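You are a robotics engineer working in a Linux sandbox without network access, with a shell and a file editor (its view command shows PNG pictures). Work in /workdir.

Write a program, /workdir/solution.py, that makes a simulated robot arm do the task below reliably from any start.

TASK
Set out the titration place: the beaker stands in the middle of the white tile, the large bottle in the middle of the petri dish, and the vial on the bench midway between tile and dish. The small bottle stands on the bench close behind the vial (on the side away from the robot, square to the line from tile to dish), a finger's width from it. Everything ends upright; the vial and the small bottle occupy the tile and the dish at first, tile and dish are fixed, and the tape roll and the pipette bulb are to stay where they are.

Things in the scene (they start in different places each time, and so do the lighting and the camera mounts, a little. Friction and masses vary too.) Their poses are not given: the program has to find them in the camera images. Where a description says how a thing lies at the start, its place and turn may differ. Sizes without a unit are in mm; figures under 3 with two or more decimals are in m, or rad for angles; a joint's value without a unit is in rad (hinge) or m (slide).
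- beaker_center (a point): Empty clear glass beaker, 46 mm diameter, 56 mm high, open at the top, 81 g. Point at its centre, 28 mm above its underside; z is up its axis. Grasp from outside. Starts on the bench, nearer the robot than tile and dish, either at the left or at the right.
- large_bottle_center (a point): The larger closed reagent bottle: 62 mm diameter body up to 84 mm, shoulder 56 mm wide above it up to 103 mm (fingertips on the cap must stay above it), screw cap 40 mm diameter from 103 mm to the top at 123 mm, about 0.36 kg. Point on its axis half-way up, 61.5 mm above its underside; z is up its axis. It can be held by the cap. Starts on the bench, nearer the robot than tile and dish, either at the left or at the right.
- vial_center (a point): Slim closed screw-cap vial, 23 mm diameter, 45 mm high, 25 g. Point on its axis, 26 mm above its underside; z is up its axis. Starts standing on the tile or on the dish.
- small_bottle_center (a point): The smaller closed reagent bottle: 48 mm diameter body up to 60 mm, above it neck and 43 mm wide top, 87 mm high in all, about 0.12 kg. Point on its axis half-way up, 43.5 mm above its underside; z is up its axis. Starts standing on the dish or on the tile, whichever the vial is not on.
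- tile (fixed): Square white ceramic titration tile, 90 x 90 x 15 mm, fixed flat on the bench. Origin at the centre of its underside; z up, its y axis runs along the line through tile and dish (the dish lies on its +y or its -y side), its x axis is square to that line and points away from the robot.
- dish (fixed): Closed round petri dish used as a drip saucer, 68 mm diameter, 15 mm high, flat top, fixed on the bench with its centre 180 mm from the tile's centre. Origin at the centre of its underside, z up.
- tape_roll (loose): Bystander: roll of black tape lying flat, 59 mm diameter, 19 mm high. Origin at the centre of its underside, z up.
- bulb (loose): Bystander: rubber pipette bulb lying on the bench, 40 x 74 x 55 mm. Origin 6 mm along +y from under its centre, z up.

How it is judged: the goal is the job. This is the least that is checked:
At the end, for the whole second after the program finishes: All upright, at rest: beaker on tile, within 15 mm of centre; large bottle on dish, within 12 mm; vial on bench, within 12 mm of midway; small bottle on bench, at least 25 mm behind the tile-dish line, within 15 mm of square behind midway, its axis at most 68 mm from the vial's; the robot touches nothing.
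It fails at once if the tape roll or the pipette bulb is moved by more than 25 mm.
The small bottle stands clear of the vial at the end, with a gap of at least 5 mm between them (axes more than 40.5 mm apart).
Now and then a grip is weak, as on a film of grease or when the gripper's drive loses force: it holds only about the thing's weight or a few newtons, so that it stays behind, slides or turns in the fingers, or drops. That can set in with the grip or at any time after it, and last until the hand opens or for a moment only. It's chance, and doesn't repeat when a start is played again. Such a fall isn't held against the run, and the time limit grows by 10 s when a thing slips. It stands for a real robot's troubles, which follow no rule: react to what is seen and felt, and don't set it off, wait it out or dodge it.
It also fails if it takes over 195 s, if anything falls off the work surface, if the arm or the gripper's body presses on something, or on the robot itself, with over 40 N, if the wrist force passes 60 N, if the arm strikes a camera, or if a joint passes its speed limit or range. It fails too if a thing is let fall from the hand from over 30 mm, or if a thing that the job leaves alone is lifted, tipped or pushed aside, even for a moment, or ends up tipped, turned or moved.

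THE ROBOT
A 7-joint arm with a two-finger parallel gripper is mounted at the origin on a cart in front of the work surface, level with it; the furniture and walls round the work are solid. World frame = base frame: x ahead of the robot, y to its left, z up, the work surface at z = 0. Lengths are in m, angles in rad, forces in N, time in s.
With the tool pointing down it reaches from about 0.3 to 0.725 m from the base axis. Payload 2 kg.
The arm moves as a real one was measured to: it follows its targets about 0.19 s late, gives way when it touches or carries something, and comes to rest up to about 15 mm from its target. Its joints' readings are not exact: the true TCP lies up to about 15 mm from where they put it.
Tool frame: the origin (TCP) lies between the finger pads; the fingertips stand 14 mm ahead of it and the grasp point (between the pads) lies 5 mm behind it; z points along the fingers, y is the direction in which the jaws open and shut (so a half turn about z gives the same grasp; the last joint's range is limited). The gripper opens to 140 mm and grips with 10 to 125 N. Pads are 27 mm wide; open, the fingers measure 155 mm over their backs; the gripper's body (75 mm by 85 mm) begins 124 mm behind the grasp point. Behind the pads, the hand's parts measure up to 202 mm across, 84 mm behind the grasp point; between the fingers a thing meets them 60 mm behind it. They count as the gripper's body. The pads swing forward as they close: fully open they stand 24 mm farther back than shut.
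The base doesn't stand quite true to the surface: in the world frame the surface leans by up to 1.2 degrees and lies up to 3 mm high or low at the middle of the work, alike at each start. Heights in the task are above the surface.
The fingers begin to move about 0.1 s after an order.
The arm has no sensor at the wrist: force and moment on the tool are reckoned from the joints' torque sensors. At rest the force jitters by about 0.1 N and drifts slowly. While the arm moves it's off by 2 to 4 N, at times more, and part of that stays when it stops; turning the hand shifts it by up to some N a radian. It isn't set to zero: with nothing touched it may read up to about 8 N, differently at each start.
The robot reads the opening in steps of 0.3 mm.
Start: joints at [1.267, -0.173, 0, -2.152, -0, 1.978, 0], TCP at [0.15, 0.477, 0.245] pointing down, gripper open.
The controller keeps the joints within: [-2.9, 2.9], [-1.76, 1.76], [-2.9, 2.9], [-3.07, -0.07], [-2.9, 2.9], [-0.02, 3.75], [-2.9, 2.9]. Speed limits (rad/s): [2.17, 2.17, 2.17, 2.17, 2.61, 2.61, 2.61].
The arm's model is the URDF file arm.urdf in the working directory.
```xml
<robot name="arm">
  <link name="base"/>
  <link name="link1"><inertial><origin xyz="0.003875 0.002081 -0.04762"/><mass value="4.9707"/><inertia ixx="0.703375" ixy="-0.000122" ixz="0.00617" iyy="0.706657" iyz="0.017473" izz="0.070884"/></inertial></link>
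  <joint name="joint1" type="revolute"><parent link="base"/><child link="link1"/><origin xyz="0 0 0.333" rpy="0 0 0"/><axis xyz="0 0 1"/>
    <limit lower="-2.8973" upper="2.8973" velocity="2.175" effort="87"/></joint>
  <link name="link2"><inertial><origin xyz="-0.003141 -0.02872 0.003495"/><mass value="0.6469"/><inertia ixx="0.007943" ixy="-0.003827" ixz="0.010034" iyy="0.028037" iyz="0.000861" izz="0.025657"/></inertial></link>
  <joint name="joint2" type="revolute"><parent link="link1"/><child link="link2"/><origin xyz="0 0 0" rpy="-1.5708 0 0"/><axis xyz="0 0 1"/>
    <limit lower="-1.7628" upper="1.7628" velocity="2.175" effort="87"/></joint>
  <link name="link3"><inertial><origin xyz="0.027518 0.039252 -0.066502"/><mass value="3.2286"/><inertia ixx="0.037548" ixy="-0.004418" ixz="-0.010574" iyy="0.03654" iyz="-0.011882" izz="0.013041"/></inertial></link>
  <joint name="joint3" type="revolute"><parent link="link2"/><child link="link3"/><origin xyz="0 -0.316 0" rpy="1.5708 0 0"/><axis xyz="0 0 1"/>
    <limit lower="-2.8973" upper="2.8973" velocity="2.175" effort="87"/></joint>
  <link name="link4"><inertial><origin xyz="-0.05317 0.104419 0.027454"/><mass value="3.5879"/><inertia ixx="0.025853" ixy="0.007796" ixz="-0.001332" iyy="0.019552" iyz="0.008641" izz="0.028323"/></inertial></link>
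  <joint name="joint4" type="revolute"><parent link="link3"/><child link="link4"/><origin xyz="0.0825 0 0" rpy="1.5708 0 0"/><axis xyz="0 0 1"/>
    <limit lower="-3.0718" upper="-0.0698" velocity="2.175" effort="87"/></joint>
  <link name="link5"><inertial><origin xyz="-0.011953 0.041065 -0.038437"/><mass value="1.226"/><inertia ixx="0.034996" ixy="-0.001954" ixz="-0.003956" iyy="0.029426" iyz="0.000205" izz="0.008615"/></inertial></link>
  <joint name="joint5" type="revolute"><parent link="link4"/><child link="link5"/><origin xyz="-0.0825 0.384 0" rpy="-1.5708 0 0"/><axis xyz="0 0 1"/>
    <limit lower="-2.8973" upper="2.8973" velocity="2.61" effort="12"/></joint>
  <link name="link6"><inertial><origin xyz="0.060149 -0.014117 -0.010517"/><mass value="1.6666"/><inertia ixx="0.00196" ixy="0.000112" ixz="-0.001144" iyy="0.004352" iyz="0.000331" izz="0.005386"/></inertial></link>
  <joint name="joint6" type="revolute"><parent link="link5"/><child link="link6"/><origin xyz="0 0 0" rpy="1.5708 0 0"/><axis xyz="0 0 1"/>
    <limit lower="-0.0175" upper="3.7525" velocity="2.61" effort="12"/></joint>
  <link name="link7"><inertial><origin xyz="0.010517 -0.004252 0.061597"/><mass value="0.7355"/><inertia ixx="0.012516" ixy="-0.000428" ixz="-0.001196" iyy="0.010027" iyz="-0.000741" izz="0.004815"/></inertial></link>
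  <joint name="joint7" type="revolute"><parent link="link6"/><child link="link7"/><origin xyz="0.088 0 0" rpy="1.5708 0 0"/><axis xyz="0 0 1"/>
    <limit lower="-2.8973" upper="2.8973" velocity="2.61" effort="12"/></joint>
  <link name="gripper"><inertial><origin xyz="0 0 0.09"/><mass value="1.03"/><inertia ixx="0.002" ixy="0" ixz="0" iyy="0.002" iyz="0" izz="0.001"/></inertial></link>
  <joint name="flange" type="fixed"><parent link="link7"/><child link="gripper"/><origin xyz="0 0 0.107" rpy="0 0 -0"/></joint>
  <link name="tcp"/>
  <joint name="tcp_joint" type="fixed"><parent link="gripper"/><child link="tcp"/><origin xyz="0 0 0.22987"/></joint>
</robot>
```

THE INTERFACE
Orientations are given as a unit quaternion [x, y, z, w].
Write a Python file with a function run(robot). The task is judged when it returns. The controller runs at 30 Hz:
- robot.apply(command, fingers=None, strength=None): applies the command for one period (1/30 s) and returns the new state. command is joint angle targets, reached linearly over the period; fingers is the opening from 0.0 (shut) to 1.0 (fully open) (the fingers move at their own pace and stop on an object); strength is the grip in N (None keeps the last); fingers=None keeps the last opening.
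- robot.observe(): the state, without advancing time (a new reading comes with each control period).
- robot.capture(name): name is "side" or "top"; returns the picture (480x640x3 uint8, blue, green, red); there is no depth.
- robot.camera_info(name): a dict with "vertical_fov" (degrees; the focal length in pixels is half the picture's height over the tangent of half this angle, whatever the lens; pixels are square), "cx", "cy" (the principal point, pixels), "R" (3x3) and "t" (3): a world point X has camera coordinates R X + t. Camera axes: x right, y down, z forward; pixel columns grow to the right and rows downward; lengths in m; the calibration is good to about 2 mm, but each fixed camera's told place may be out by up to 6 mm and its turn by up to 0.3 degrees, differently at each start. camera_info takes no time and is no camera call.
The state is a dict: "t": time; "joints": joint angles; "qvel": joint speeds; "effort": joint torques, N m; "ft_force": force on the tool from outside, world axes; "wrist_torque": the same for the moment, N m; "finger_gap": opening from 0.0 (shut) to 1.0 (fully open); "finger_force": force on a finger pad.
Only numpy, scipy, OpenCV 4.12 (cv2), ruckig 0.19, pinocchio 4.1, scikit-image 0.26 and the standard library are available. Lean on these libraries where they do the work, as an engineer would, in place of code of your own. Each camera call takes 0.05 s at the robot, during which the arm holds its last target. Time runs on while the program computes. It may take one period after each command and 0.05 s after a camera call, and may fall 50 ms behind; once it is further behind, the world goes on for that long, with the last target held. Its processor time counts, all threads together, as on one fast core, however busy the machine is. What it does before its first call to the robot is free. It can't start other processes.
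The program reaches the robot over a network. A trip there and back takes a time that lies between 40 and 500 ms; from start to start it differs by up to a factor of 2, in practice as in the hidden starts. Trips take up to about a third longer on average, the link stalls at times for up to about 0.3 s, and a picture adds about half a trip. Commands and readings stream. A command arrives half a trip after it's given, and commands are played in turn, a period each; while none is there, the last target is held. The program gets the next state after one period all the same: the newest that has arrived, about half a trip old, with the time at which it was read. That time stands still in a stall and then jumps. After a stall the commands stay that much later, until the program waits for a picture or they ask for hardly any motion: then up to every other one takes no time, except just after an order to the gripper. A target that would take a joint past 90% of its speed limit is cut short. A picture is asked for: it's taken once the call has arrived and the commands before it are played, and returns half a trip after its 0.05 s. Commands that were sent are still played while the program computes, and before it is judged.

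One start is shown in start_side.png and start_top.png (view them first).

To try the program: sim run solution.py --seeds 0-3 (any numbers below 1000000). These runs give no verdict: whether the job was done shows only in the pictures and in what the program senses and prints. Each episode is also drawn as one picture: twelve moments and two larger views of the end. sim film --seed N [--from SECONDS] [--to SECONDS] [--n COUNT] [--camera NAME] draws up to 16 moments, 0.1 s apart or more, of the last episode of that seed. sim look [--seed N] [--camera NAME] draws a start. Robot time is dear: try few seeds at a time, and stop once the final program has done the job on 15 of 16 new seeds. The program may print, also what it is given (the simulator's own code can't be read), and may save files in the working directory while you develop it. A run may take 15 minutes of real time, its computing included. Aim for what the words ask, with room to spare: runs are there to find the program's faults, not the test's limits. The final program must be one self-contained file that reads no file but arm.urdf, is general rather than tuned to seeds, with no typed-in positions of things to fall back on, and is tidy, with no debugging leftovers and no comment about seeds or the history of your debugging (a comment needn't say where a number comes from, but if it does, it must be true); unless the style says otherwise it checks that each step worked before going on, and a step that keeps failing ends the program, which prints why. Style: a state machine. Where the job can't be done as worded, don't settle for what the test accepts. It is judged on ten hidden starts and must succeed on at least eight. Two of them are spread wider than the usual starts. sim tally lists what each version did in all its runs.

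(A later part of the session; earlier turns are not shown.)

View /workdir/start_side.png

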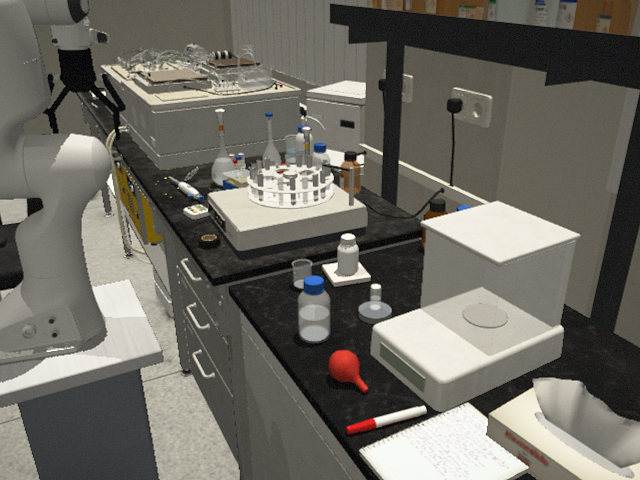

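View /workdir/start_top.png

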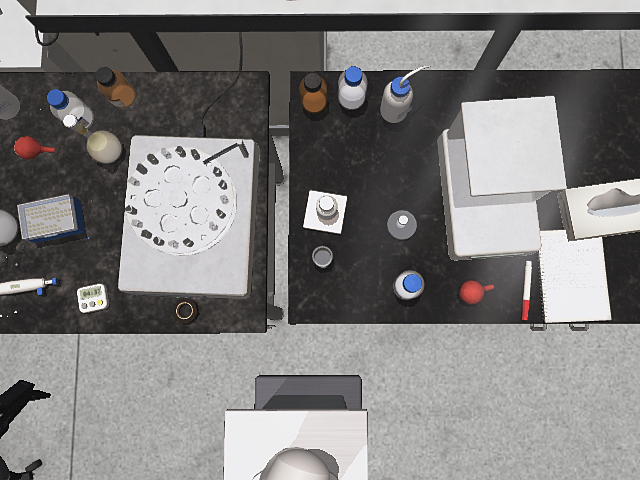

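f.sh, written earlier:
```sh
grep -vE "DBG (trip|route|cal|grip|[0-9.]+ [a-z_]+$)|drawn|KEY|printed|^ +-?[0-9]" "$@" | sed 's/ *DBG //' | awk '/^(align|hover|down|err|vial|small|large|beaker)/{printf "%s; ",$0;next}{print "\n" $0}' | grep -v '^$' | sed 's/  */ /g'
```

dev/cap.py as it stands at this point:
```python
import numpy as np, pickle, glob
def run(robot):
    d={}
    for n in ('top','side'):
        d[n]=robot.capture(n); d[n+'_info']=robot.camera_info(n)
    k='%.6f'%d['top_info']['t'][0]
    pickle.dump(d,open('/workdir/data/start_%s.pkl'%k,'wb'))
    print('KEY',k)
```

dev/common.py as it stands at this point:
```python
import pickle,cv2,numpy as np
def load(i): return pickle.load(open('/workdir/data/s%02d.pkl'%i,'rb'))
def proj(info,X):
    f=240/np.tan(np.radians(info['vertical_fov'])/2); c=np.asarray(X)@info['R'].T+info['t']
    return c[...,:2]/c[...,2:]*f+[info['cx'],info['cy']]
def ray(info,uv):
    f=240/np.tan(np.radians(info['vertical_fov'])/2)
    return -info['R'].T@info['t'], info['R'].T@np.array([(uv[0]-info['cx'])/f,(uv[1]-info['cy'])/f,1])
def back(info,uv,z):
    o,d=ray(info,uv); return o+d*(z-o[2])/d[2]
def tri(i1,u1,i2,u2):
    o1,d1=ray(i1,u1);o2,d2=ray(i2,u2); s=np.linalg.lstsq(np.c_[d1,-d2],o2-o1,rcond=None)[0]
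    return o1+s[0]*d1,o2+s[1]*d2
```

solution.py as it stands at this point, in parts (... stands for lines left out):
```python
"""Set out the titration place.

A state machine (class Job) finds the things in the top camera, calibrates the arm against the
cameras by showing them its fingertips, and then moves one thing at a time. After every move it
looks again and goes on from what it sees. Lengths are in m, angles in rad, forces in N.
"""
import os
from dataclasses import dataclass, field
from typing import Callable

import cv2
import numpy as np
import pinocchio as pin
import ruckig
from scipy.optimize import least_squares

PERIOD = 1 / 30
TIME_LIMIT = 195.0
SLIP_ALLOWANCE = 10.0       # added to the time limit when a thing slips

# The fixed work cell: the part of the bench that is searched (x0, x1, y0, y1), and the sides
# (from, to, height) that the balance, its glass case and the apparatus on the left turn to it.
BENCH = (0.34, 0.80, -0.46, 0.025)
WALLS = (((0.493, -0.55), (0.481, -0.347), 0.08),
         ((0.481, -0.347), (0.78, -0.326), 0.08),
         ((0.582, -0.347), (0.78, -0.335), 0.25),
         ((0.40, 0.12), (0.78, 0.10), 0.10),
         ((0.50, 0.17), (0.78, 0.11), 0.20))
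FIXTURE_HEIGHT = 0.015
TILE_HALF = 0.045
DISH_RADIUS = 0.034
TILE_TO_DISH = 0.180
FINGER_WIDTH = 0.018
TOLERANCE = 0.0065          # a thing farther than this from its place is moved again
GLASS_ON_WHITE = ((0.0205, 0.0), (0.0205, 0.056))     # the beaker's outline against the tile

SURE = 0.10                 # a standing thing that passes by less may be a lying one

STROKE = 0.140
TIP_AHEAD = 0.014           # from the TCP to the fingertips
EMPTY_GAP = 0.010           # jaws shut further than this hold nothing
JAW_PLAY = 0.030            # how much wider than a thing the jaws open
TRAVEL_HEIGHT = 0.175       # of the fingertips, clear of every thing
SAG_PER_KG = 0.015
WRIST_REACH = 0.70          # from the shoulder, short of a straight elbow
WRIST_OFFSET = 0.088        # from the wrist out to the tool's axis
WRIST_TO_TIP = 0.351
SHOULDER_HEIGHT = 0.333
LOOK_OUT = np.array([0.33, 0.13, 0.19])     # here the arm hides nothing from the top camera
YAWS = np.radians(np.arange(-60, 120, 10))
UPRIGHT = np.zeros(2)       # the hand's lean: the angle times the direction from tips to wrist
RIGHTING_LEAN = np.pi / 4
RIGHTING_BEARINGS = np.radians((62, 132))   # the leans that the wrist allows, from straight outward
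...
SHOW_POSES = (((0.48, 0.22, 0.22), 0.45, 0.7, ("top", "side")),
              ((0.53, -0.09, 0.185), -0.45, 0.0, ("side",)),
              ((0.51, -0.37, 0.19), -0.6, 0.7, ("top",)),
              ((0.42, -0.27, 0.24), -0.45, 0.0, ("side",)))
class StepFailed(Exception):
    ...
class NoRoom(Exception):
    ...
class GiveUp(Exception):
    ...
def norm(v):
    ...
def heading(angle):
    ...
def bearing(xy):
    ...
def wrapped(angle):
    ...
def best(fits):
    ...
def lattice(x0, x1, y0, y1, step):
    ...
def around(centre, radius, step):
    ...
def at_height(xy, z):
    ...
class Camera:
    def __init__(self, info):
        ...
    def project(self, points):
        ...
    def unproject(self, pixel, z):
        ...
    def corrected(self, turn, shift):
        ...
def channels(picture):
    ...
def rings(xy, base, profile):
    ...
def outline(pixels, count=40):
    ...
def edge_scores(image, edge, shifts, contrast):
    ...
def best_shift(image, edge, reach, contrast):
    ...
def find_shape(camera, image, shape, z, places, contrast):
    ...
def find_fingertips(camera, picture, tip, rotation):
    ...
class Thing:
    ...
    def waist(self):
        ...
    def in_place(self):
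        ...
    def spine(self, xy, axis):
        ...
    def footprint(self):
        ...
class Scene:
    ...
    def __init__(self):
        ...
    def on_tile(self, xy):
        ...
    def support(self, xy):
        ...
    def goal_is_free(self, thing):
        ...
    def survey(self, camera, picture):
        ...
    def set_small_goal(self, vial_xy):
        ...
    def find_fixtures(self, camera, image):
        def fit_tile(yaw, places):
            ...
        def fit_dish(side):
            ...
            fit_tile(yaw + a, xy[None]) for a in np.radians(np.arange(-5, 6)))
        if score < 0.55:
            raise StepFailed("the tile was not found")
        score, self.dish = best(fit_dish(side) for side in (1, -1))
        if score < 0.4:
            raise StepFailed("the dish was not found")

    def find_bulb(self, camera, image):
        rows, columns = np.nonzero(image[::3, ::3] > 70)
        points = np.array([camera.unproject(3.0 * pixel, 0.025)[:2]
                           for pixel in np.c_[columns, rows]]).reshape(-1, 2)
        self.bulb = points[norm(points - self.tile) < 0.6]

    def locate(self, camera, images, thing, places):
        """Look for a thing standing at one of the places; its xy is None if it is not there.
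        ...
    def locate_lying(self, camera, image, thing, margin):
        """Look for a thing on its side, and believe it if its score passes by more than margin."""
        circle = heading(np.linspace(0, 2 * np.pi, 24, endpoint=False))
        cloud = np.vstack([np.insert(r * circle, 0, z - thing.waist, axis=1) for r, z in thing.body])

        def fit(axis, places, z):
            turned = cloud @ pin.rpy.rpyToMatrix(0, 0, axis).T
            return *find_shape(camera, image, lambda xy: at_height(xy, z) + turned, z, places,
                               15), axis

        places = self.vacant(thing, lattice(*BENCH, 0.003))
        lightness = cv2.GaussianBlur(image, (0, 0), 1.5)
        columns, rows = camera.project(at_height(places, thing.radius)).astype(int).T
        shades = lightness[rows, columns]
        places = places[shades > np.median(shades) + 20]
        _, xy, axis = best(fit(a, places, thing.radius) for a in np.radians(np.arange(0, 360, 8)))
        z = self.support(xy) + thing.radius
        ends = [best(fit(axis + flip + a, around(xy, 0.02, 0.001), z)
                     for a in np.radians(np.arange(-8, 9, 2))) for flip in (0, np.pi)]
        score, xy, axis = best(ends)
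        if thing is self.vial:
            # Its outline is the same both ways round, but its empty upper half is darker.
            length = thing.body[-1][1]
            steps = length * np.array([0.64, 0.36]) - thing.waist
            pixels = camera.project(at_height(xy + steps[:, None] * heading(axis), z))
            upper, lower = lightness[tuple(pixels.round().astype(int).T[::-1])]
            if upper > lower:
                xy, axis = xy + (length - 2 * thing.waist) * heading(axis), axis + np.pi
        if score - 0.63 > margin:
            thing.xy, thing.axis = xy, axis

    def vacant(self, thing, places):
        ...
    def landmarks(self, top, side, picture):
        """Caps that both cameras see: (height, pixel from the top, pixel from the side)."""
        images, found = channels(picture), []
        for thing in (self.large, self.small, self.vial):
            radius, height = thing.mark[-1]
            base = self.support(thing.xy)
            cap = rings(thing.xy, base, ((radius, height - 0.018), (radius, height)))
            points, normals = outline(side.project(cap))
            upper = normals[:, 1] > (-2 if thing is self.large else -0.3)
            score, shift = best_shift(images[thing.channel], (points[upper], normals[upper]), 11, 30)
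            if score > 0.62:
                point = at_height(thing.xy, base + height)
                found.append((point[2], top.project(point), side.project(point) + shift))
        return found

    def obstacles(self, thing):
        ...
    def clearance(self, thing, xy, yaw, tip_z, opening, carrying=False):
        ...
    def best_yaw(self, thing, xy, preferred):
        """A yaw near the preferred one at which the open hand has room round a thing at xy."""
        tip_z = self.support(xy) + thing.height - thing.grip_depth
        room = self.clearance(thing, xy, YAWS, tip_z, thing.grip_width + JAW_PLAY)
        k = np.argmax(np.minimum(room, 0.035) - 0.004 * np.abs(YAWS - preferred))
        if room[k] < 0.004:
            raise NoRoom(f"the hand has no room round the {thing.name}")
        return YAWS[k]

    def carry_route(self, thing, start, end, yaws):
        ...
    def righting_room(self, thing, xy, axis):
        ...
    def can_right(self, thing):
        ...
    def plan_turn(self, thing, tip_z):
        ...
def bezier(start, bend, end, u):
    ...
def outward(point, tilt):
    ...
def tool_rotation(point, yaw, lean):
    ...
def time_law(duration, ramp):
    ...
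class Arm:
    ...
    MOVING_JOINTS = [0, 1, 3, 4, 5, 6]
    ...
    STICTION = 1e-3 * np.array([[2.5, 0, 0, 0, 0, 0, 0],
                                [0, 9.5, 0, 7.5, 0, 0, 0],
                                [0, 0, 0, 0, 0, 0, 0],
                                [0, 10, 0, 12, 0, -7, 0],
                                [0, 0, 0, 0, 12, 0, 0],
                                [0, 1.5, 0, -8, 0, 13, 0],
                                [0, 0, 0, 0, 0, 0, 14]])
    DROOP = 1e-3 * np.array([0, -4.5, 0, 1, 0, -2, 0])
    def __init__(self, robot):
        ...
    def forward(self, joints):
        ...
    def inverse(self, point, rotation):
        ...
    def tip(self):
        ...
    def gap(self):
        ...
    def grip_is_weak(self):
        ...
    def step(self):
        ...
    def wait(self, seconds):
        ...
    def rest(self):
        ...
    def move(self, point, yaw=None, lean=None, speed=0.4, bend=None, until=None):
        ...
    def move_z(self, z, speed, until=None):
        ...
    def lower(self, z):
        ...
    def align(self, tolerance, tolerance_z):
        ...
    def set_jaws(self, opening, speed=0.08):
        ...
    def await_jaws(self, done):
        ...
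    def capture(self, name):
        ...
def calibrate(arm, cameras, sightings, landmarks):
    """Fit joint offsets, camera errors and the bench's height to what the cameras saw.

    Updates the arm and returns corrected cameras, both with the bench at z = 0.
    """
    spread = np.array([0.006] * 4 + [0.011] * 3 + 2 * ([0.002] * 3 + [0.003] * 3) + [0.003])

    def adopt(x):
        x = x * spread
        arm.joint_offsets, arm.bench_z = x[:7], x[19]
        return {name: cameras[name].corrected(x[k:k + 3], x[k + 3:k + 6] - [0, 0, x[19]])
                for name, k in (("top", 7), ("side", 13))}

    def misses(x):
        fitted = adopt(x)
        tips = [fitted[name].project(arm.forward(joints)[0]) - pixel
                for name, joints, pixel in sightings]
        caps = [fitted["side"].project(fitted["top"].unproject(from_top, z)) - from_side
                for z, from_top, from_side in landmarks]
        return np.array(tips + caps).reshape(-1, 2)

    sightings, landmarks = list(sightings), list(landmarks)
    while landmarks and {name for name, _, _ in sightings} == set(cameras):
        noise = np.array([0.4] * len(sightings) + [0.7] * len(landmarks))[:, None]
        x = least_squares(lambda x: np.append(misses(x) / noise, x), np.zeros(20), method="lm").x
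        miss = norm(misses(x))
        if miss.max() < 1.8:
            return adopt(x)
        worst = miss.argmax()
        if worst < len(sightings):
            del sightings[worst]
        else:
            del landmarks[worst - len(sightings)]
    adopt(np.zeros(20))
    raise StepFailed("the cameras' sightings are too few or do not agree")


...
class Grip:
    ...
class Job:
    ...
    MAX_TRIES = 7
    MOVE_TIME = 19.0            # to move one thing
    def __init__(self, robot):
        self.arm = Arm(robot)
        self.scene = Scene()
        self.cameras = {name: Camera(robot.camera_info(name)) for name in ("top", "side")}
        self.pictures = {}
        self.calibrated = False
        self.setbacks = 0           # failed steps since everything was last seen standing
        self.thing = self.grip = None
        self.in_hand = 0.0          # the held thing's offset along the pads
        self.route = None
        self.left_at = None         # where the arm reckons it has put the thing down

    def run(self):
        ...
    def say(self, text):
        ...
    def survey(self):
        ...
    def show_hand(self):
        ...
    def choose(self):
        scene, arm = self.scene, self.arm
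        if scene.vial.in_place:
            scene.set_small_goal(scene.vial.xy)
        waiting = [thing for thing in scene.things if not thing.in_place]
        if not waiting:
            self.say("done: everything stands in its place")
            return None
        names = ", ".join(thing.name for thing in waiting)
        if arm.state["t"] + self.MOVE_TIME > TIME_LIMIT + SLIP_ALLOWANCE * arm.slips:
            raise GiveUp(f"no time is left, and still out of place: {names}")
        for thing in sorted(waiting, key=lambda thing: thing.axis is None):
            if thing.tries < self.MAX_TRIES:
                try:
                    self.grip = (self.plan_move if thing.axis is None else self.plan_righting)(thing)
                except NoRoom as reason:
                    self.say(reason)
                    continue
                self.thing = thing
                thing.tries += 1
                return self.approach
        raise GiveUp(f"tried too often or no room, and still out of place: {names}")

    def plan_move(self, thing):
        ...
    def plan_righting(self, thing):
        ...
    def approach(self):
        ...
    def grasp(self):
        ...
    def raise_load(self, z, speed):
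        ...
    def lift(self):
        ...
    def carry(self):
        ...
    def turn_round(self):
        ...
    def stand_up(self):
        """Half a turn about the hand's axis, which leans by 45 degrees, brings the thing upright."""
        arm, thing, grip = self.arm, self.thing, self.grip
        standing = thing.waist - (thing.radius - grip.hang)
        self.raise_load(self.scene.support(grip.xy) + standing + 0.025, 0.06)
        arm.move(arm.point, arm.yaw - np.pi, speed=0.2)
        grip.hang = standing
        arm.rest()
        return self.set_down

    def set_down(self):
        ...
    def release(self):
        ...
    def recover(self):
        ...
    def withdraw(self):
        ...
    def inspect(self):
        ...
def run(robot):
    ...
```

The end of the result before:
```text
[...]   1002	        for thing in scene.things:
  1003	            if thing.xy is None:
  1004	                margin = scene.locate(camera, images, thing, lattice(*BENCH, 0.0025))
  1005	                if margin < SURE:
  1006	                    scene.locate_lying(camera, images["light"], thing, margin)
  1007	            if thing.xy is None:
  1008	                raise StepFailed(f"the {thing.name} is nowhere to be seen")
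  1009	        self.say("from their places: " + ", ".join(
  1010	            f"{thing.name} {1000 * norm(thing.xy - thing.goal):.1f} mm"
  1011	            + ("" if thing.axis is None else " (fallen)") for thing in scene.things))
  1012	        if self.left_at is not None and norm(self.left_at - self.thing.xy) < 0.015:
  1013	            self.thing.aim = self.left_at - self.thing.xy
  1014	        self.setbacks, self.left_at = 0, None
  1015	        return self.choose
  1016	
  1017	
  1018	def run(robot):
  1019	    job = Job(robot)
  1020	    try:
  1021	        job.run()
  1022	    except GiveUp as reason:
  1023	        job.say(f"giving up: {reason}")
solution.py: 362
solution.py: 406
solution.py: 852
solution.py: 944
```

```bash
cd /workdir; python3 - <<'E'
s=open('solution.py').read()
def rep(a,b):
    global s
    assert s.count(a)==1,(a,s.count(a)); s=s.replace(a,b)
rep('''        k = np.argmax(np.minimum(room, 0.035) - 0.004 * np.abs(YAWS - preferred))
        if room[k] < 0.004:
            raise NoRoom(f"the hand has no room round the {thing.name}")
        return YAWS[k]
''','''        if room.max() < 0.004:
            raise NoRoom(f"the hand has no room round the {thing.name}")
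        merit = np.minimum(room, 0.035) - 0.004 * np.abs(YAWS - preferred)
        return YAWS[np.argmax(np.where(room < 0.004, -np.inf, merit))]
''')
rep('''                try:
                    self.grip = (self.plan_move if thing.axis is None else self.plan_righting)(thing)
''','''                plan = self.plan_move if thing.axis is None else self.plan_righting
                try:
                    self.grip = plan(thing)
''')
rep("Half a turn about the hand's axis, which leans by 45 degrees, brings the thing upright.","Half a turn about the hand's axis, which leans by 45 degrees, rights the thing.")
rep('''        cloud = np.vstack([np.insert(r * circle, 0, z - thing.waist, axis=1) for r, z in thing.body])
''','''        cloud = np.vstack([np.insert(r * circle, 0, z - thing.waist, axis=1)
                           for r, z in thing.body])
''')
rep('''            score, shift = best_shift(images[thing.channel], (points[upper], normals[upper]), 11, 30)
''','''            edge = points[upper], normals[upper]
            score, shift = best_shift(images[thing.channel], edge, 11, 30)
''')
rep("upper = normals[:, 1] > (-2 if thing is self.large else -0.3)","# A white cap has no edge below, where it meets the white body.\n            upper = (normals[:, 1] > -0.3) | (thing is self.large)")
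rep('''looks again and goes on from what it sees. Lengths are in m, angles in rad, forces in N.
''','''looks again and goes on from what it sees: a thing that slipped or missed its place is moved again,
and one that fell over is stood up first. Lengths are in m, angles in rad, forces in N.
''')
rep("since everything was last seen standing","since the last good look")
rep('''# The fixed work cell: the part of the bench that is searched (x0, x1, y0, y1), and the sides
# (from, to, height) that the balance, its glass case and the apparatus on the left turn to it.''','''# The fixed work cell: the part of the bench that is searched (x0, x1, y0, y1), and the furniture
# to keep clear of (from, to, height): the balance, its glass case and the apparatus on the left.''')
rep("tile\n\nSURE = 0.10                 # a standing thing that passes by less may be a lying one","tile\nSURE = 0.10                 # a thing whose score as standing passes by less may be lying")
rep('''    spread = np.array([0.006] * 4''','''    # The unknowns' likely sizes: seven joints, each camera's turn and shift, the bench.
    spread = np.array([0.006] * 4''')
rep("    def find_bulb(self, camera, image):\n",'    def find_bulb(self, camera, image):\n        """Points all over the bulb, and over anything else red, to keep clear of."""\n')
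rep("        self.route = None\n","        self.route = None           # where the held thing is to go\n")
open('solution.py','w').write(s)
E
sed -n 308,735p solution.py
```

```bash
cd /workdir; sim run dev/cap.py --seeds 24-59 > dev/cap.log; python3 - <<'E'
import re,os
t=open('dev/cap.log').read()
for s,k in re.findall(r'seed (\d+): ran.*?KEY (\S+)',t,re.S):
    os.rename('data/start_%s.pkl'%k,'data/s%02d.pkl'%int(s))
E
cd dev; cat > off2.py <<'E'
import sys; sys.path.insert(0,'/workdir')
from common import *
import solution as S
from multiprocessing import Pool
cv2.setNumThreads(1)
M=[]; l0=S.Scene.locate
def loc(s,*a): m=l0(s,*a); M.append(round(float(m),2)); return m
S.Scene.locate=loc
def one(i):
    d=load(i); top,side=S.Camera(d['top_info']),S.Camera(d['side_info']); M.clear(); sc=S.Scene()
    try: sc.survey(top,d['top'])
    except S.StepFailed as e: return '%d FAIL %s %s'%(i,e,M)
    out='%d %s L%d'%(i,M,len(sc.landmarks(top,side,d['side']))); P=np.array([t.xy for t in sc.things]+[sc.tile,sc.dish]); rng=np.random.default_rng(i); f=d['top'].astype(float)
    for n,im in (('dark',f*.55),('bright',f*1.25),('haze',f*.65+70),('noise',f+rng.normal(0,4,f.shape)),('blur',cv2.GaussianBlur(f,(0,0),.6))):
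        s2=S.Scene()
        try:
            s2.survey(top,im.clip(0,255).astype(np.uint8)); e=S.norm(np.array([t.xy for t in s2.things]+[s2.tile,s2.dish])-P)
            if e.max()>.002: out+=' %s:%d=%.0fmm'%(n,e.argmax(),e.max()*1e3)
        except S.StepFailed as e: out+=' %s:%s'%(n,str(e)[4:9])
    for th in sc.things:
        try:
            y=sc.best_yaw(th,th.xy,sc.best_yaw(th,th.goal,0)); y2=sc.best_yaw(th,th.goal,y); z,bend=sc.carry_route(th,th.xy,th.goal,(y,y2)); assert sc.goal_is_free(th)
            u=np.linspace(0,1,41); c=sc.clearance(th,S.bezier(th.xy,bend,th.goal,u[:,None]),y+u*(y2-y),z,th.grip_width,True).min()
            g=sc.clearance(th,th.xy,np.array(y),sc.support(th.xy)+th.height-th.grip_depth,th.grip_width+.03)
            if c<.015 or g<.015 or z-th.height>.1: out+=' [%s c%d g%d z%d]'%(th.name,min(c,1)*1e3,min(g,1)*1e3,z*1e3)
        except Exception as e: out+=' NOROOM %r'%e
        th.xy=th.goal
    return out
with Pool(4) as p: print(*p.map(one,range(60)),sep='\n')
E
OMP_NUM_THREADS=1 python3 off2.py
```

```text
    def find_fixtures(self, camera, image):
        def fit_tile(yaw, places):
            corners = TILE_HALF * np.sqrt(2) * heading(yaw + np.pi * np.arange(0.25, 2, 0.5))
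            return *find_shape(camera, image, lambda xy: at_height(xy + corners, FIXTURE_HEIGHT),
                               FIXTURE_HEIGHT, places, 60), yaw

        def fit_dish(side):
            guess = self.tile + side * TILE_TO_DISH * heading(self.tile_yaw + np.pi / 2)
            profile = ((DISH_RADIUS, 0), (DISH_RADIUS, FIXTURE_HEIGHT))
            return find_shape(camera, image, lambda xy: rings(xy, 0, profile), FIXTURE_HEIGHT,
                              around(guess, 0.012, 0.0015), 30)

        bench = lattice(*BENCH, 0.004)
        _, xy, yaw = best(fit_tile(a, bench) for a in np.radians(np.arange(-42, 43, 6)))
        score, self.tile, self.tile_yaw = best(
            fit_tile(yaw + a, xy[None]) for a in np.radians(np.arange(-5, 6)))
        if score < 0.55:
            raise StepFailed("the tile was not found")
        score, self.dish = best(fit_dish(side) for side in (1, -1))
        if score < 0.4:
            raise StepFailed("the dish was not found")

    def find_bulb(self, camera, image):
        """Points all over the bulb, and over anything else red, to keep clear of."""
        rows, columns = np.nonzero(image[::3, ::3] > 70)
        points = np.array([camera.unproject(3.0 * pixel, 0.025)[:2]
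                           for pixel in np.c_[columns, rows]]).reshape(-1, 2)
        self.bulb = points[norm(points - self.tile) < 0.6]

    def locate(self, camera, images, thing, places):
        """Look for a thing standing at one of the places; its xy is None if it is not there.

        Returns by how much its score passes.
        """
        places = self.vacant(thing, places)
        on_tile, raised = self.on_tile(places), self.support(places) > 0
        margin, thing.xy, thing.axis = 0.0, None, None
        for chosen, base, white in ((~raised, 0, False), (on_tile, FIXTURE_HEIGHT, True),
                                    (raised & ~on_tile, FIXTURE_HEIGHT, False)):
            if not chosen.any():
                continue
            channel, profile, contrast, pass_mark = thing.channel, thing.mark, 15, 0.68
            if white and thing is self.beaker:
                channel, profile, contrast, pass_mark = "dark", GLASS_ON_WHITE, 2, 0.5
            elif white:
                contrast = 5
            score, xy = find_shape(camera, images[channel], lambda p: rings(p, base, profile),
                                   base + profile[-1][1], places[chosen], contrast)
            if score - pass_mark > margin:
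                margin, thing.xy = score - pass_mark, xy
        return margin

    def locate_lying(self, camera, image, thing, margin):
        """Look for a thing on its side, and believe it if its score passes by more than margin."""
        circle = heading(np.linspace(0, 2 * np.pi, 24, endpoint=False))
        cloud = np.vstack([np.insert(r * circle, 0, z - thing.waist, axis=1)
                           for r, z in thing.body])

        def fit(axis, places, z):
            turned = cloud @ pin.rpy.rpyToMatrix(0, 0, axis).T
            return *find_shape(camera, image, lambda xy: at_height(xy, z) + turned, z, places,
                               15), axis

        places = self.vacant(thing, lattice(*BENCH, 0.003))
        lightness = cv2.GaussianBlur(image, (0, 0), 1.5)
        columns, rows = camera.project(at_height(places, thing.radius)).astype(int).T
        shades = lightness[rows, columns]
        places = places[shades > np.median(shades) + 20]
        _, xy, axis = best(fit(a, places, thing.radius) for a in np.radians(np.arange(0, 360, 8)))
        z = self.support(xy) + thing.radius
        ends = [best(fit(axis + flip + a, around(xy, 0.02, 0.001), z)
                     for a in np.radians(np.arange(-8, 9, 2))) for flip in (0, np.pi)]
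        score, xy, axis = best(ends)
        if thing is self.vial:
            # Its outline is the same both ways round, but its empty upper half is darker.
            length = thing.body[-1][1]
            steps = length * np.array([0.64, 0.36]) - thing.waist
            pixels = camera.project(at_height(xy + steps[:, None] * heading(axis), z))
            upper, lower = lightness[tuple(pixels.round().astype(int).T[::-1])]
            if upper > lower:
                xy, axis = xy + (length - 2 * thing.waist) * heading(axis), axis + np.pi
        if score - 0.63 > margin:
            thing.xy, thing.axis = xy, axis

    def vacant(self, thing, places):
        for other in self.things:
            if other is not thing and other.xy is not None:
                for xy in other.footprint():
                    places = places[norm(places - xy) > 0.8 * (other.radius + thing.radius)]
        return places

    def landmarks(self, top, side, picture):
        """Caps that both cameras see: (height, pixel from the top, pixel from the side)."""
        images, found = channels(picture), []
        for thing in (self.large, self.small, self.vial):
            radius, height = thing.mark[-1]
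            base = self.support(thing.xy)
            cap = rings(thing.xy, base, ((radius, height - 0.018), (radius, height)))
            points, normals = outline(side.project(cap))
            # A white cap has no edge below, where it meets the white body.
            upper = (normals[:, 1] > -0.3) | (thing is self.large)
            edge = points[upper], normals[upper]
            score, shift = best_shift(images[thing.channel], edge, 11, 30)
            if score > 0.62:
                point = at_height(thing.xy, base + height)
                found.append((point[2], top.project(point), side.project(point) + shift))
        return found

    def obstacles(self, thing):
        """Everything but one thing, as upright posts: their centres, radii and heights."""
        posts = [(*self.dish, DISH_RADIUS, FIXTURE_HEIGHT)]
        axes = heading(self.tile_yaw + np.array([0, np.pi / 2]))
        posts += [(*xy, 0.009, FIXTURE_HEIGHT)
                  for xy in self.tile + lattice(-0.037, 0.037, -0.037, 0.037, 0.0185) @ axes]
        posts += [(*xy, 0.005, 0.055) for xy in self.bulb]
        for start, end, height in WALLS:
            posts += [(*xy, 0.002, height) for xy in np.linspace(start, end, 20)]
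        for other in self.things:
            if other is not thing:
                top = other.height if other.axis is None else 2 * other.radius
                posts += [(*xy, other.radius, self.support(other.xy) + top + 0.005)
                          for xy in other.footprint()]
        posts = np.array(posts)
        return posts[:, :2], posts[:, 2], posts[:, 3]

    def clearance(self, thing, xy, yaw, tip_z, opening, carrying=False):
        """The least sideways distance from the upright hand and its load to anything else."""
        centres, radii, tops = self.obstacles(thing)
        near = norm(centres - xy.reshape(-1, 2).mean(axis=0)) < 0.35
        offsets, radii, tops = centres[near] - xy[..., None, :], radii[near], tops[near]
        across = np.abs((offsets * heading(yaw)[..., None, :]).sum(axis=-1))
        along = np.abs((offsets * heading(yaw + np.pi / 2)[..., None, :]).sum(axis=-1))
        # The hand's half sizes along and across the jaws, up to the height that each post reaches.
        reach = tops - tip_z
        half_along = opening / 2 + np.interp(reach, (0.015, 0.025, 0.05, 0.09),
                                             (0.009, 0.016, 0.032, 0.050))
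        half_across = np.interp(reach, (0.04, 0.05, 0.12, 0.13), (0.014, 0.02, 0.02, 0.04))
        gaps = np.hypot(np.maximum(along - half_along, 0), np.maximum(across - half_across, 0))
        gaps = np.where(reach > -0.008, gaps - radii, np.inf)
        if carrying:
            underside = tip_z - (thing.height - thing.grip_depth)
            body = np.where(tops > underside - 0.015, norm(offsets) - radii - thing.radius, np.inf)
            gaps = np.minimum(gaps, body)
        return gaps.min(axis=-1)

    def best_yaw(self, thing, xy, preferred):
        """A yaw near the preferred one at which the open hand has room round a thing at xy."""
        tip_z = self.support(xy) + thing.height - thing.grip_depth
        room = self.clearance(thing, xy, YAWS, tip_z, thing.grip_width + JAW_PLAY)
        if room.max() < 0.004:
            raise NoRoom(f"the hand has no room round the {thing.name}")
        merit = np.minimum(room, 0.035) - 0.004 * np.abs(YAWS - preferred)
        return YAWS[np.argmax(np.where(room < 0.004, -np.inf, merit))]

    def carry_route(self, thing, start, end, yaws):
        """The fingertip height and the bend of a low, short curve that keeps clear of the rest."""
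        u = np.linspace(0, 1, 21)
        bends = (start + end) / 2 + around(np.zeros(2), 0.2, 0.025)
        curves = bezier(start, bends[:, None], end, u[:, None])
        lengths = norm(np.diff(curves, axis=1)).sum(axis=1)
        inside = np.min([curves[..., 0] - BENCH[0], BENCH[3] - curves[..., 1],
                         WRIST_REACH + WRIST_OFFSET + 0.02 - norm(curves)], axis=0)
        hang = thing.height - thing.grip_depth
        options = []
        # Low enough that a dropped thing lands upright; high enough that one that has slid down
        # in the fingers still clears tile and dish.
        for underside in (FIXTURE_HEIGHT + thing.grip_depth + 0.006, 0.095, 0.165):
            room = self.clearance(thing, curves, np.interp(u, (0, 1), yaws), underside + hang,
                                  thing.grip_width, True)
            cost = lengths + 3 * underside
            for margin, wanted in ((room, 0.028), (inside, 0.05)):
                needed = min(wanted, margin[0, 0], margin[0, -1])
                cost = cost + 40 * np.maximum(needed - margin.min(axis=1), 0)
                cost = cost + 5 * np.maximum(wanted - margin, 0).mean(axis=1)
            options.append((cost.min(), underside + hang, bends[cost.argmin()]))
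        return min(options, key=lambda option: option[0])[1:]

    def righting_room(self, thing, xy, axis):
        """The room round a thing lying at xy and round the hand that leans over it to right it."""
        half = thing.radius + JAW_PLAY / 2
        along_hand = np.array([0.005, 0.05, 0.10, 0.15, 0.20, 0.26, 0.35])
        out, up = along_hand * np.sin(RIGHTING_LEAN), along_hand * np.cos(RIGHTING_LEAN)
        hand = xy[..., None, :] + out[:, None] * heading(axis)[..., None, :]
        balls = np.concatenate([thing.spine(xy, axis), hand], axis=-2)
        heights = np.append([thing.radius] * 3, 0.012 + up)
        sizes = np.append([thing.radius] * 3,
                          (half + 0.01, half + 0.025, half + 0.045, 0.065, 0.055, 0.10, 0.10))
        centres, radii, tops = self.obstacles(thing)
        beside = np.maximum(norm(balls[..., None, :] - centres) - radii, 0)
        above = np.maximum(heights[:, None] - tops, 0)
        return (np.hypot(beside, above) - sizes[:, None]).min(axis=(-1, -2))

    def can_right(self, thing):
        lean = wrapped(thing.axis - bearing(thing.xy))
        return (RIGHTING_BEARINGS[0] - 0.15 < lean < RIGHTING_BEARINGS[1] + 0.15
                and 0.41 < norm(thing.xy) < 0.69
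                and self.righting_room(thing, thing.xy, thing.axis) > 0.004)

    def plan_turn(self, thing, tip_z):
        """How to lay a fallen thing where it can be righted: grip place, yaw and width, and the
        hand's place and yaw when it lets go."""
        spots = lattice(BENCH[0] + 0.08, BENCH[1], BENCH[2], BENCH[3] - 0.08, 0.02)
        spots = spots[(np.abs(norm(spots) - 0.55) < 0.12) & (spots[:, 1] > WALLS[1][1][1])]
        options = []
        for lean in np.linspace(*RIGHTING_BEARINGS, 5):
            axes = bearing(spots) + lean
            room = self.righting_room(thing, spots, axes)
            spot, axis = spots[room.argmax()], axes[room.argmax()]
            for quarter in range(4):
                endwise = quarter % 2
                width = thing.height if endwise else 2 * thing.radius
                middle = endwise * (thing.height / 2 - thing.waist)
                ends = [(xy + middle * heading(a),
                         bearing(xy) + wrapped(a + quarter * np.pi / 2 - bearing(xy)))
                        for xy, a in ((thing.xy, thing.axis), (spot, axis))]
                if width + JAW_PLAY > STROKE or any(abs(a - bearing(xy)) > 2.7 for xy, a in ends):
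                    continue
                grip_room = min(self.clearance(thing, xy, a, tip_z, width + JAW_PLAY)
                                for xy, a in ends)
                if room.max() > 0.008 and grip_room > 0:
                    merit = (min(room.max(), 0.03) + 2 * min(grip_room, 0.01) - 0.008 * endwise
                             - 0.002 * abs(ends[1][1] - ends[0][1]))
                    options.append((merit, *ends[0], width, *ends[1]))
        if not options:
            raise NoRoom(f"there is no room to stand the fallen {thing.name} up")
        return best(options)[1:]


# ------------------------------------------------------------------------------------------- arm

def bezier(start, bend, end, u):
    return (1 - u) ** 2 * start + 2 * u * (1 - u) * bend + u ** 2 * end


def outward(point, tilt):
    """The lean with which the fingers point away from the base."""
    return -tilt * heading(bearing(np.asarray(point)))


def tool_rotation(point, yaw, lean):
    """Pointing down with the x axis at yaw, then leant; beyond its reach, leant outward too."""
    rise = point[2] + WRIST_TO_TIP - SHOULDER_HEIGHT
    reach = np.sqrt(WRIST_REACH ** 2 - rise ** 2) + WRIST_OFFSET
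    lean = lean + outward(point, max(0, norm(point[:2]) - reach) / WRIST_TO_TIP)
    return pin.exp3(np.array([-lean[1], lean[0], 0])) @ pin.rpy.rpyToMatrix(np.pi, 0, yaw)


def time_law(duration, ramp):
    """A jerk-limited run from 0 to 1, one value a period, that cruises at 1 / duration."""
    request, trajectory = ruckig.InputParameter(1), ruckig.Trajectory(1)
    request.target_position = [1.0]
    request.max_velocity = [1 / duration]
    request.max_acceleration = [1 / duration / ramp]
    request.max_jerk = [4 / duration / ramp ** 2]
    ruckig.Ruckig(1).calculate(request, trajectory)
    times = np.arange(PERIOD, trajectory.duration + PERIOD, PERIOD)
    return [trajectory.at_time(min(t, trajectory.duration))[0][0] for t in times]


class Arm:
    """Moves the fingertips in straight lines and simple curves."""

    MOVING_JOINTS = [0, 1, 3, 4, 5, 6]
    # Friction stops each joint (row) short of its target by this much, according to the
    # direction in which each joint (column) last moved.
    STICTION = 1e-3 * np.array([[2.5, 0, 0, 0, 0, 0, 0],
                                [0, 9.5, 0, 7.5, 0, 0, 0],
                                [0, 0, 0, 0, 0, 0, 0],
                                [0, 10, 0, 12, 0, -7, 0],
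                                [0, 0, 0, 0, 12, 0, 0],
                                [0, 1.5, 0, -8, 0, 13, 0],
                                [0, 0, 0, 0, 0, 0, 14]])
    DROOP = 1e-3 * np.array([0, -4.5, 0, 1, 0, -2, 0])

    def __init__(self, robot):
        here = os.path.dirname(os.path.abspath(globals().get("__file__", "solution.py")))
        urdf = "arm.urdf" if os.path.exists("arm.urdf") else os.path.join(here, "arm.urdf")
        self.model = pin.buildModelFromUrdf(urdf)
        self.data = self.model.createData()
        self.frame = self.model.getFrameId("tcp")
        self.robot = robot
        self.joint_offsets, self.bench_z = np.zeros(7), 0.0
        self.state = robot.observe()
        self.target = np.array(self.state["joints"])
        self.point, rotation = self.forward(self.target)
        self.yaw, self.lean = bearing(rotation[:, 0]), UPRIGHT
        self.command = self.target.copy()
        self.directions, self.push = np.zeros(7), np.zeros(7)
        self.trim = np.zeros(3)     # added to the target to make up for the error that is left
        self.opening, self.strength = STROKE, 20
        self.trip = 0.5
        self.held = None            # the name of the thing in the hand
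        self.slips = 0

    def forward(self, joints):
        """The fingertips' place and rotation for some joint readings."""
        pin.framesForwardKinematics(self.model, self.data, joints + self.joint_offsets)
        tcp = self.data.oMf[self.frame]
        tip = tcp.translation + TIP_AHEAD * tcp.rotation[:, 2] - [0, 0, self.bench_z]
        return tip, tcp.rotation.copy()

    def inverse(self, point, rotation):
        joints = self.target.copy()
        for _ in range(20):
            tip, turned = self.forward(joints)
            error = np.append(point - tip, pin.log3(rotation @ turned.T))
            if norm(error) < 1e-4:
                break
            J = pin.computeFrameJacobian(self.model, self.data, joints, self.frame,
                                         pin.LOCAL_WORLD_ALIGNED)[:, self.MOVING_JOINTS]
            joints[self.MOVING_JOINTS] += J.T @ np.linalg.solve(J @ J.T + 1e-4 * np.eye(6), error)
        margin = np.minimum(joints - self.model.lowerPositionLimit,
                            self.model.upperPositionLimit - joints)
        if norm(error) > 2e-3 or margin.min() < 0.03:
            raise GiveUp(f"{np.round(point, 3)} is out of the arm's reach")
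        return joints

    @property
    def tip(self):
        return self.forward(self.state["joints"])[0]

    @property
    def gap(self):
        return STROKE * self.state["finger_gap"]

    def grip_is_weak(self):
        return self.state["finger_force"] < 0.4 * self.strength

    def step(self):
        target = self.inverse(self.point + self.trim,
                              tool_rotation(self.point, self.yaw, self.lean))
        self.directions = np.clip(self.directions + (target - self.target) / 0.005, -1, 1)
        self.target = target
        self.push += np.clip(self.STICTION @ self.directions + self.DROOP - self.push, -0.01, 0.01)
        command = target + self.push
        haste = np.abs(command - self.command) / (0.75 * self.model.velocityLimit * PERIOD)
        for self.command in np.linspace(self.command, command, int(haste.max()) + 2)[1:]:
            self.state = self.robot.apply(self.command, self.opening / STROKE, self.strength)
        if self.held and self.gap < EMPTY_GAP:
            name, self.held = self.held, None
            self.slips += 1
            raise StepFailed(f"the {name} slipped out of the fingers")

    def wait(self, seconds):
        for _ in range(round(seconds / PERIOD)):
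            self.step()

    def rest(self):
        """Wait until the commands have been played and the arm is seen to stand still."""
        self.wait(self.trip + 0.2)
        still = 0
        for _ in range(90):
            before = self.state["t"]
            self.step()
            if self.state["t"] > before:
                still = still + 1 if np.abs(self.state["qvel"]).max() < 0.015 else 0
            if still >= 3:
                return

    def move(self, point, yaw=None, lean=None, speed=0.4, bend=None, until=None):
        """Move to a point; returns True if until() ended the move early."""
        start, point = self.point, np.array(point, float)
        angles = np.append(self.yaw, self.lean)
        turn = np.append(self.yaw if yaw is None else yaw,
                         self.lean if lean is None else lean) - angles
        bend = (start + point) / 2 if bend is None else bend
        length = 2 * max(norm(bend - start), norm(point - bend))
        duration = max(length / speed, abs(turn[0]) / 1.2, norm(turn[1:]) / 0.8, 0.1)
        for u in time_law(duration, 0.15 + 0.6 * speed):
            self.point = bezier(start, bend, point, u)
            self.yaw, self.lean = angles[0] + u * turn[0], angles[1:] + u * turn[1:]
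            if self.held is None and speed > 0.3:
                self.trim = 0.9 * self.trim
            self.step()
            if until and until():
                return True
        return False

    def move_z(self, z, speed, until=None):
        return self.move(at_height(self.point[:2], z), speed=speed, until=until)

    def lower(self, z):
        """Go down gently and come to rest; returns whether something holds the hand up."""
        free = self.state["ft_force"][2]
        self.move_z(z, 0.04, lambda: self.state["ft_force"][2] > free + 9)
        self.rest()
        return self.tip[2] > self.point[2] + 0.005

    def align(self, tolerance, tolerance_z):
        """Trim the target until the arm, which sticks short of it, stands where it should."""
        limits = np.array([tolerance, tolerance, tolerance_z])
        for attempt in range(6):
            self.rest()
            error = self.point - self.tip
            off = np.abs(error) > limits
            if not off.any() or attempt == 5:
                break
            nudge = np.clip(0.85 * error * off, -0.012, 0.012)
            for _ in range(6):
                self.trim = self.trim + nudge / 6
                self.step()
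        if (np.abs(error) > limits + 0.003).any():
            raise StepFailed(f"the hand stays {1000 * norm(error):.0f} mm off its target")

    def set_jaws(self, opening, speed=0.08):
        steps = max(1, round(abs(opening - self.opening) / speed / PERIOD))
        for self.opening in np.linspace(self.opening, opening, steps + 1)[1:]:
            self.step()

    def await_jaws(self, done):
        """Wait for a finger reading that satisfies done(); returns whether one came."""
        for _ in range(round((self.trip + 1.5) / PERIOD)):
            self.step()
            if done():
                return True
        return False

    def capture(self, name):
        picture = self.robot.capture(name)
        self.state = self.robot.observe()
        return picture


def calibrate(arm, cameras, sightings, landmarks):
    """Fit joint offsets, camera errors and the bench's height to what the cameras saw.

    Updates the arm and returns corrected cameras, both with the bench at z = 0.
    """
```

```text
0 [0.18, 0.2, 0.21, 0.18] L3
1 [0.21, 0.2, 0.12, 0.16] L3 bright:vial 
2 [0.21, 0.2, 0.17, 0.15] L2 bright:vial 
3 [0.17, 0.19, 0.2, 0.18] L2 bright:vial 
4 [0.22, 0.19, 0.17, 0.18] L3
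5 [0.14, 0.2, 0.25, 0.2] L3 bright:2=3mm blur:2=3mm
6 [0.2, 0.17, 0.24, 0.2] L3
7 [0.16, 0.2, 0.26, 0.2] L3
8 [0.18, 0.19, 0.19, 0.15] L3 bright:vial 
9 [0.21, 0.19, 0.18, 0.2] L3
10 [0.18, 0.19, 0.26, 0.18] L3
11 [0.17, 0.19, 0.17, 0.13] L2 bright:vial 
12 [0.16, 0.2, 0.15, 0.17] L3 bright:vial  blur:2=2mm
13 [0.14, 0.18, 0.26, 0.17] L3 blur:2=3mm
14 [0.21, 0.2, 0.26, 0.19] L3
15 [0.2, 0.18, 0.15, 0.18] L2
16 [0.2, 0.2, 0.21, 0.19] L3 bright:small
17 [0.16, 0.18, 0.26, 0.2] L3
18 [0.17, 0.2, 0.26, 0.17] L3
19 [0.19, 0.19, 0.17, 0.18] L3 bright:vial 
20 [0.22, 0.16, 0.13, 0.18] L3
21 [0.21, 0.19, 0.17, 0.2] L3 bright:vial 
22 [0.21, 0.2, 0.25, 0.19] L3
23 [0.2, 0.19, 0.13, 0.18] L3 bright:vial 
24 [0.21, 0.17, 0.24, 0.19] L3
25 [0.2, 0.18, 0.15, 0.19] L3
26 [0.21, 0.19, 0.18, 0.2] L3
27 [0.16, 0.2, 0.25, 0.2] L3 blur:2=3mm
28 [0.21, 0.19, 0.25, 0.2] L3
29 [0.2, 0.2, 0.16, 0.19] L3
30 [0.19, 0.19, 0.14, 0.1] L3 bright:vial 
31 [0.16, 0.2, 0.19, 0.18] L3 bright:vial 
32 [0.19, 0.2, 0.24, 0.2] L3 bright:2=3mm
33 [0.22, 0.19, 0.24, 0.19] L3
34 [0.18, 0.18, 0.15, 0.2] L3
35 [0.17, 0.17, 0.2, 0.2] L3 bright:vial 
36 [0.21, 0.18, 0.14, 0.13] L3 bright:vial 
37 [0.22, 0.2, 0.12, 0.14] L3 bright:vial 
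38 [0.18, 0.2, 0.19, 0.13] L3 bright:vial 
39 [0.2, 0.19, 0.2, 0.18] L3
40 [0.16, 0.2, 0.27, 0.2] L3
41 [0.18, 0.19, 0.16, 0.08] L3 dark:vial  bright:vial  haze:vial  noise:vial  blur:0=22mm
42 [0.19, 0.18, 0.18, 0.2] L2
43 [0.16, 0.2, 0.19, 0.22] L3
44 [0.21, 0.2, 0.13, 0.17] L2 bright:vial 
45 [0.2, 0.19, 0.16, 0.2] L2
46 [0.17, 0.19, 0.15, 0.18] L3
47 [0.18, 0.2, 0.22, 0.2] L3
48 [0.19, 0.19, 0.25, 0.2] L3
49 [0.18, 0.18, 0.2, 0.26] L3
50 [0.21, 0.19, 0.12, 0.19] L3 bright:vial 
51 [0.21, 0.19, 0.19, 0.23] L3
52 [0.21, 0.2, 0.23, 0.16] L3
53 [0.17, 0.19, 0.25, 0.18] L3
54 [0.17, 0.18, 0.26, 0.19] L3
55 [0.21, 0.19, 0.27, 0.2] L3
56 [0.21, 0.2, 0.14, 0.2] L3 bright:vial 
57 [0.18, 0.2, 0.17, 0.23] L3
58 [0.14, 0.18, 0.18, 0.21] L2
59 [0.18, 0.19, 0.12, 0.15] L3 bright:vial
```

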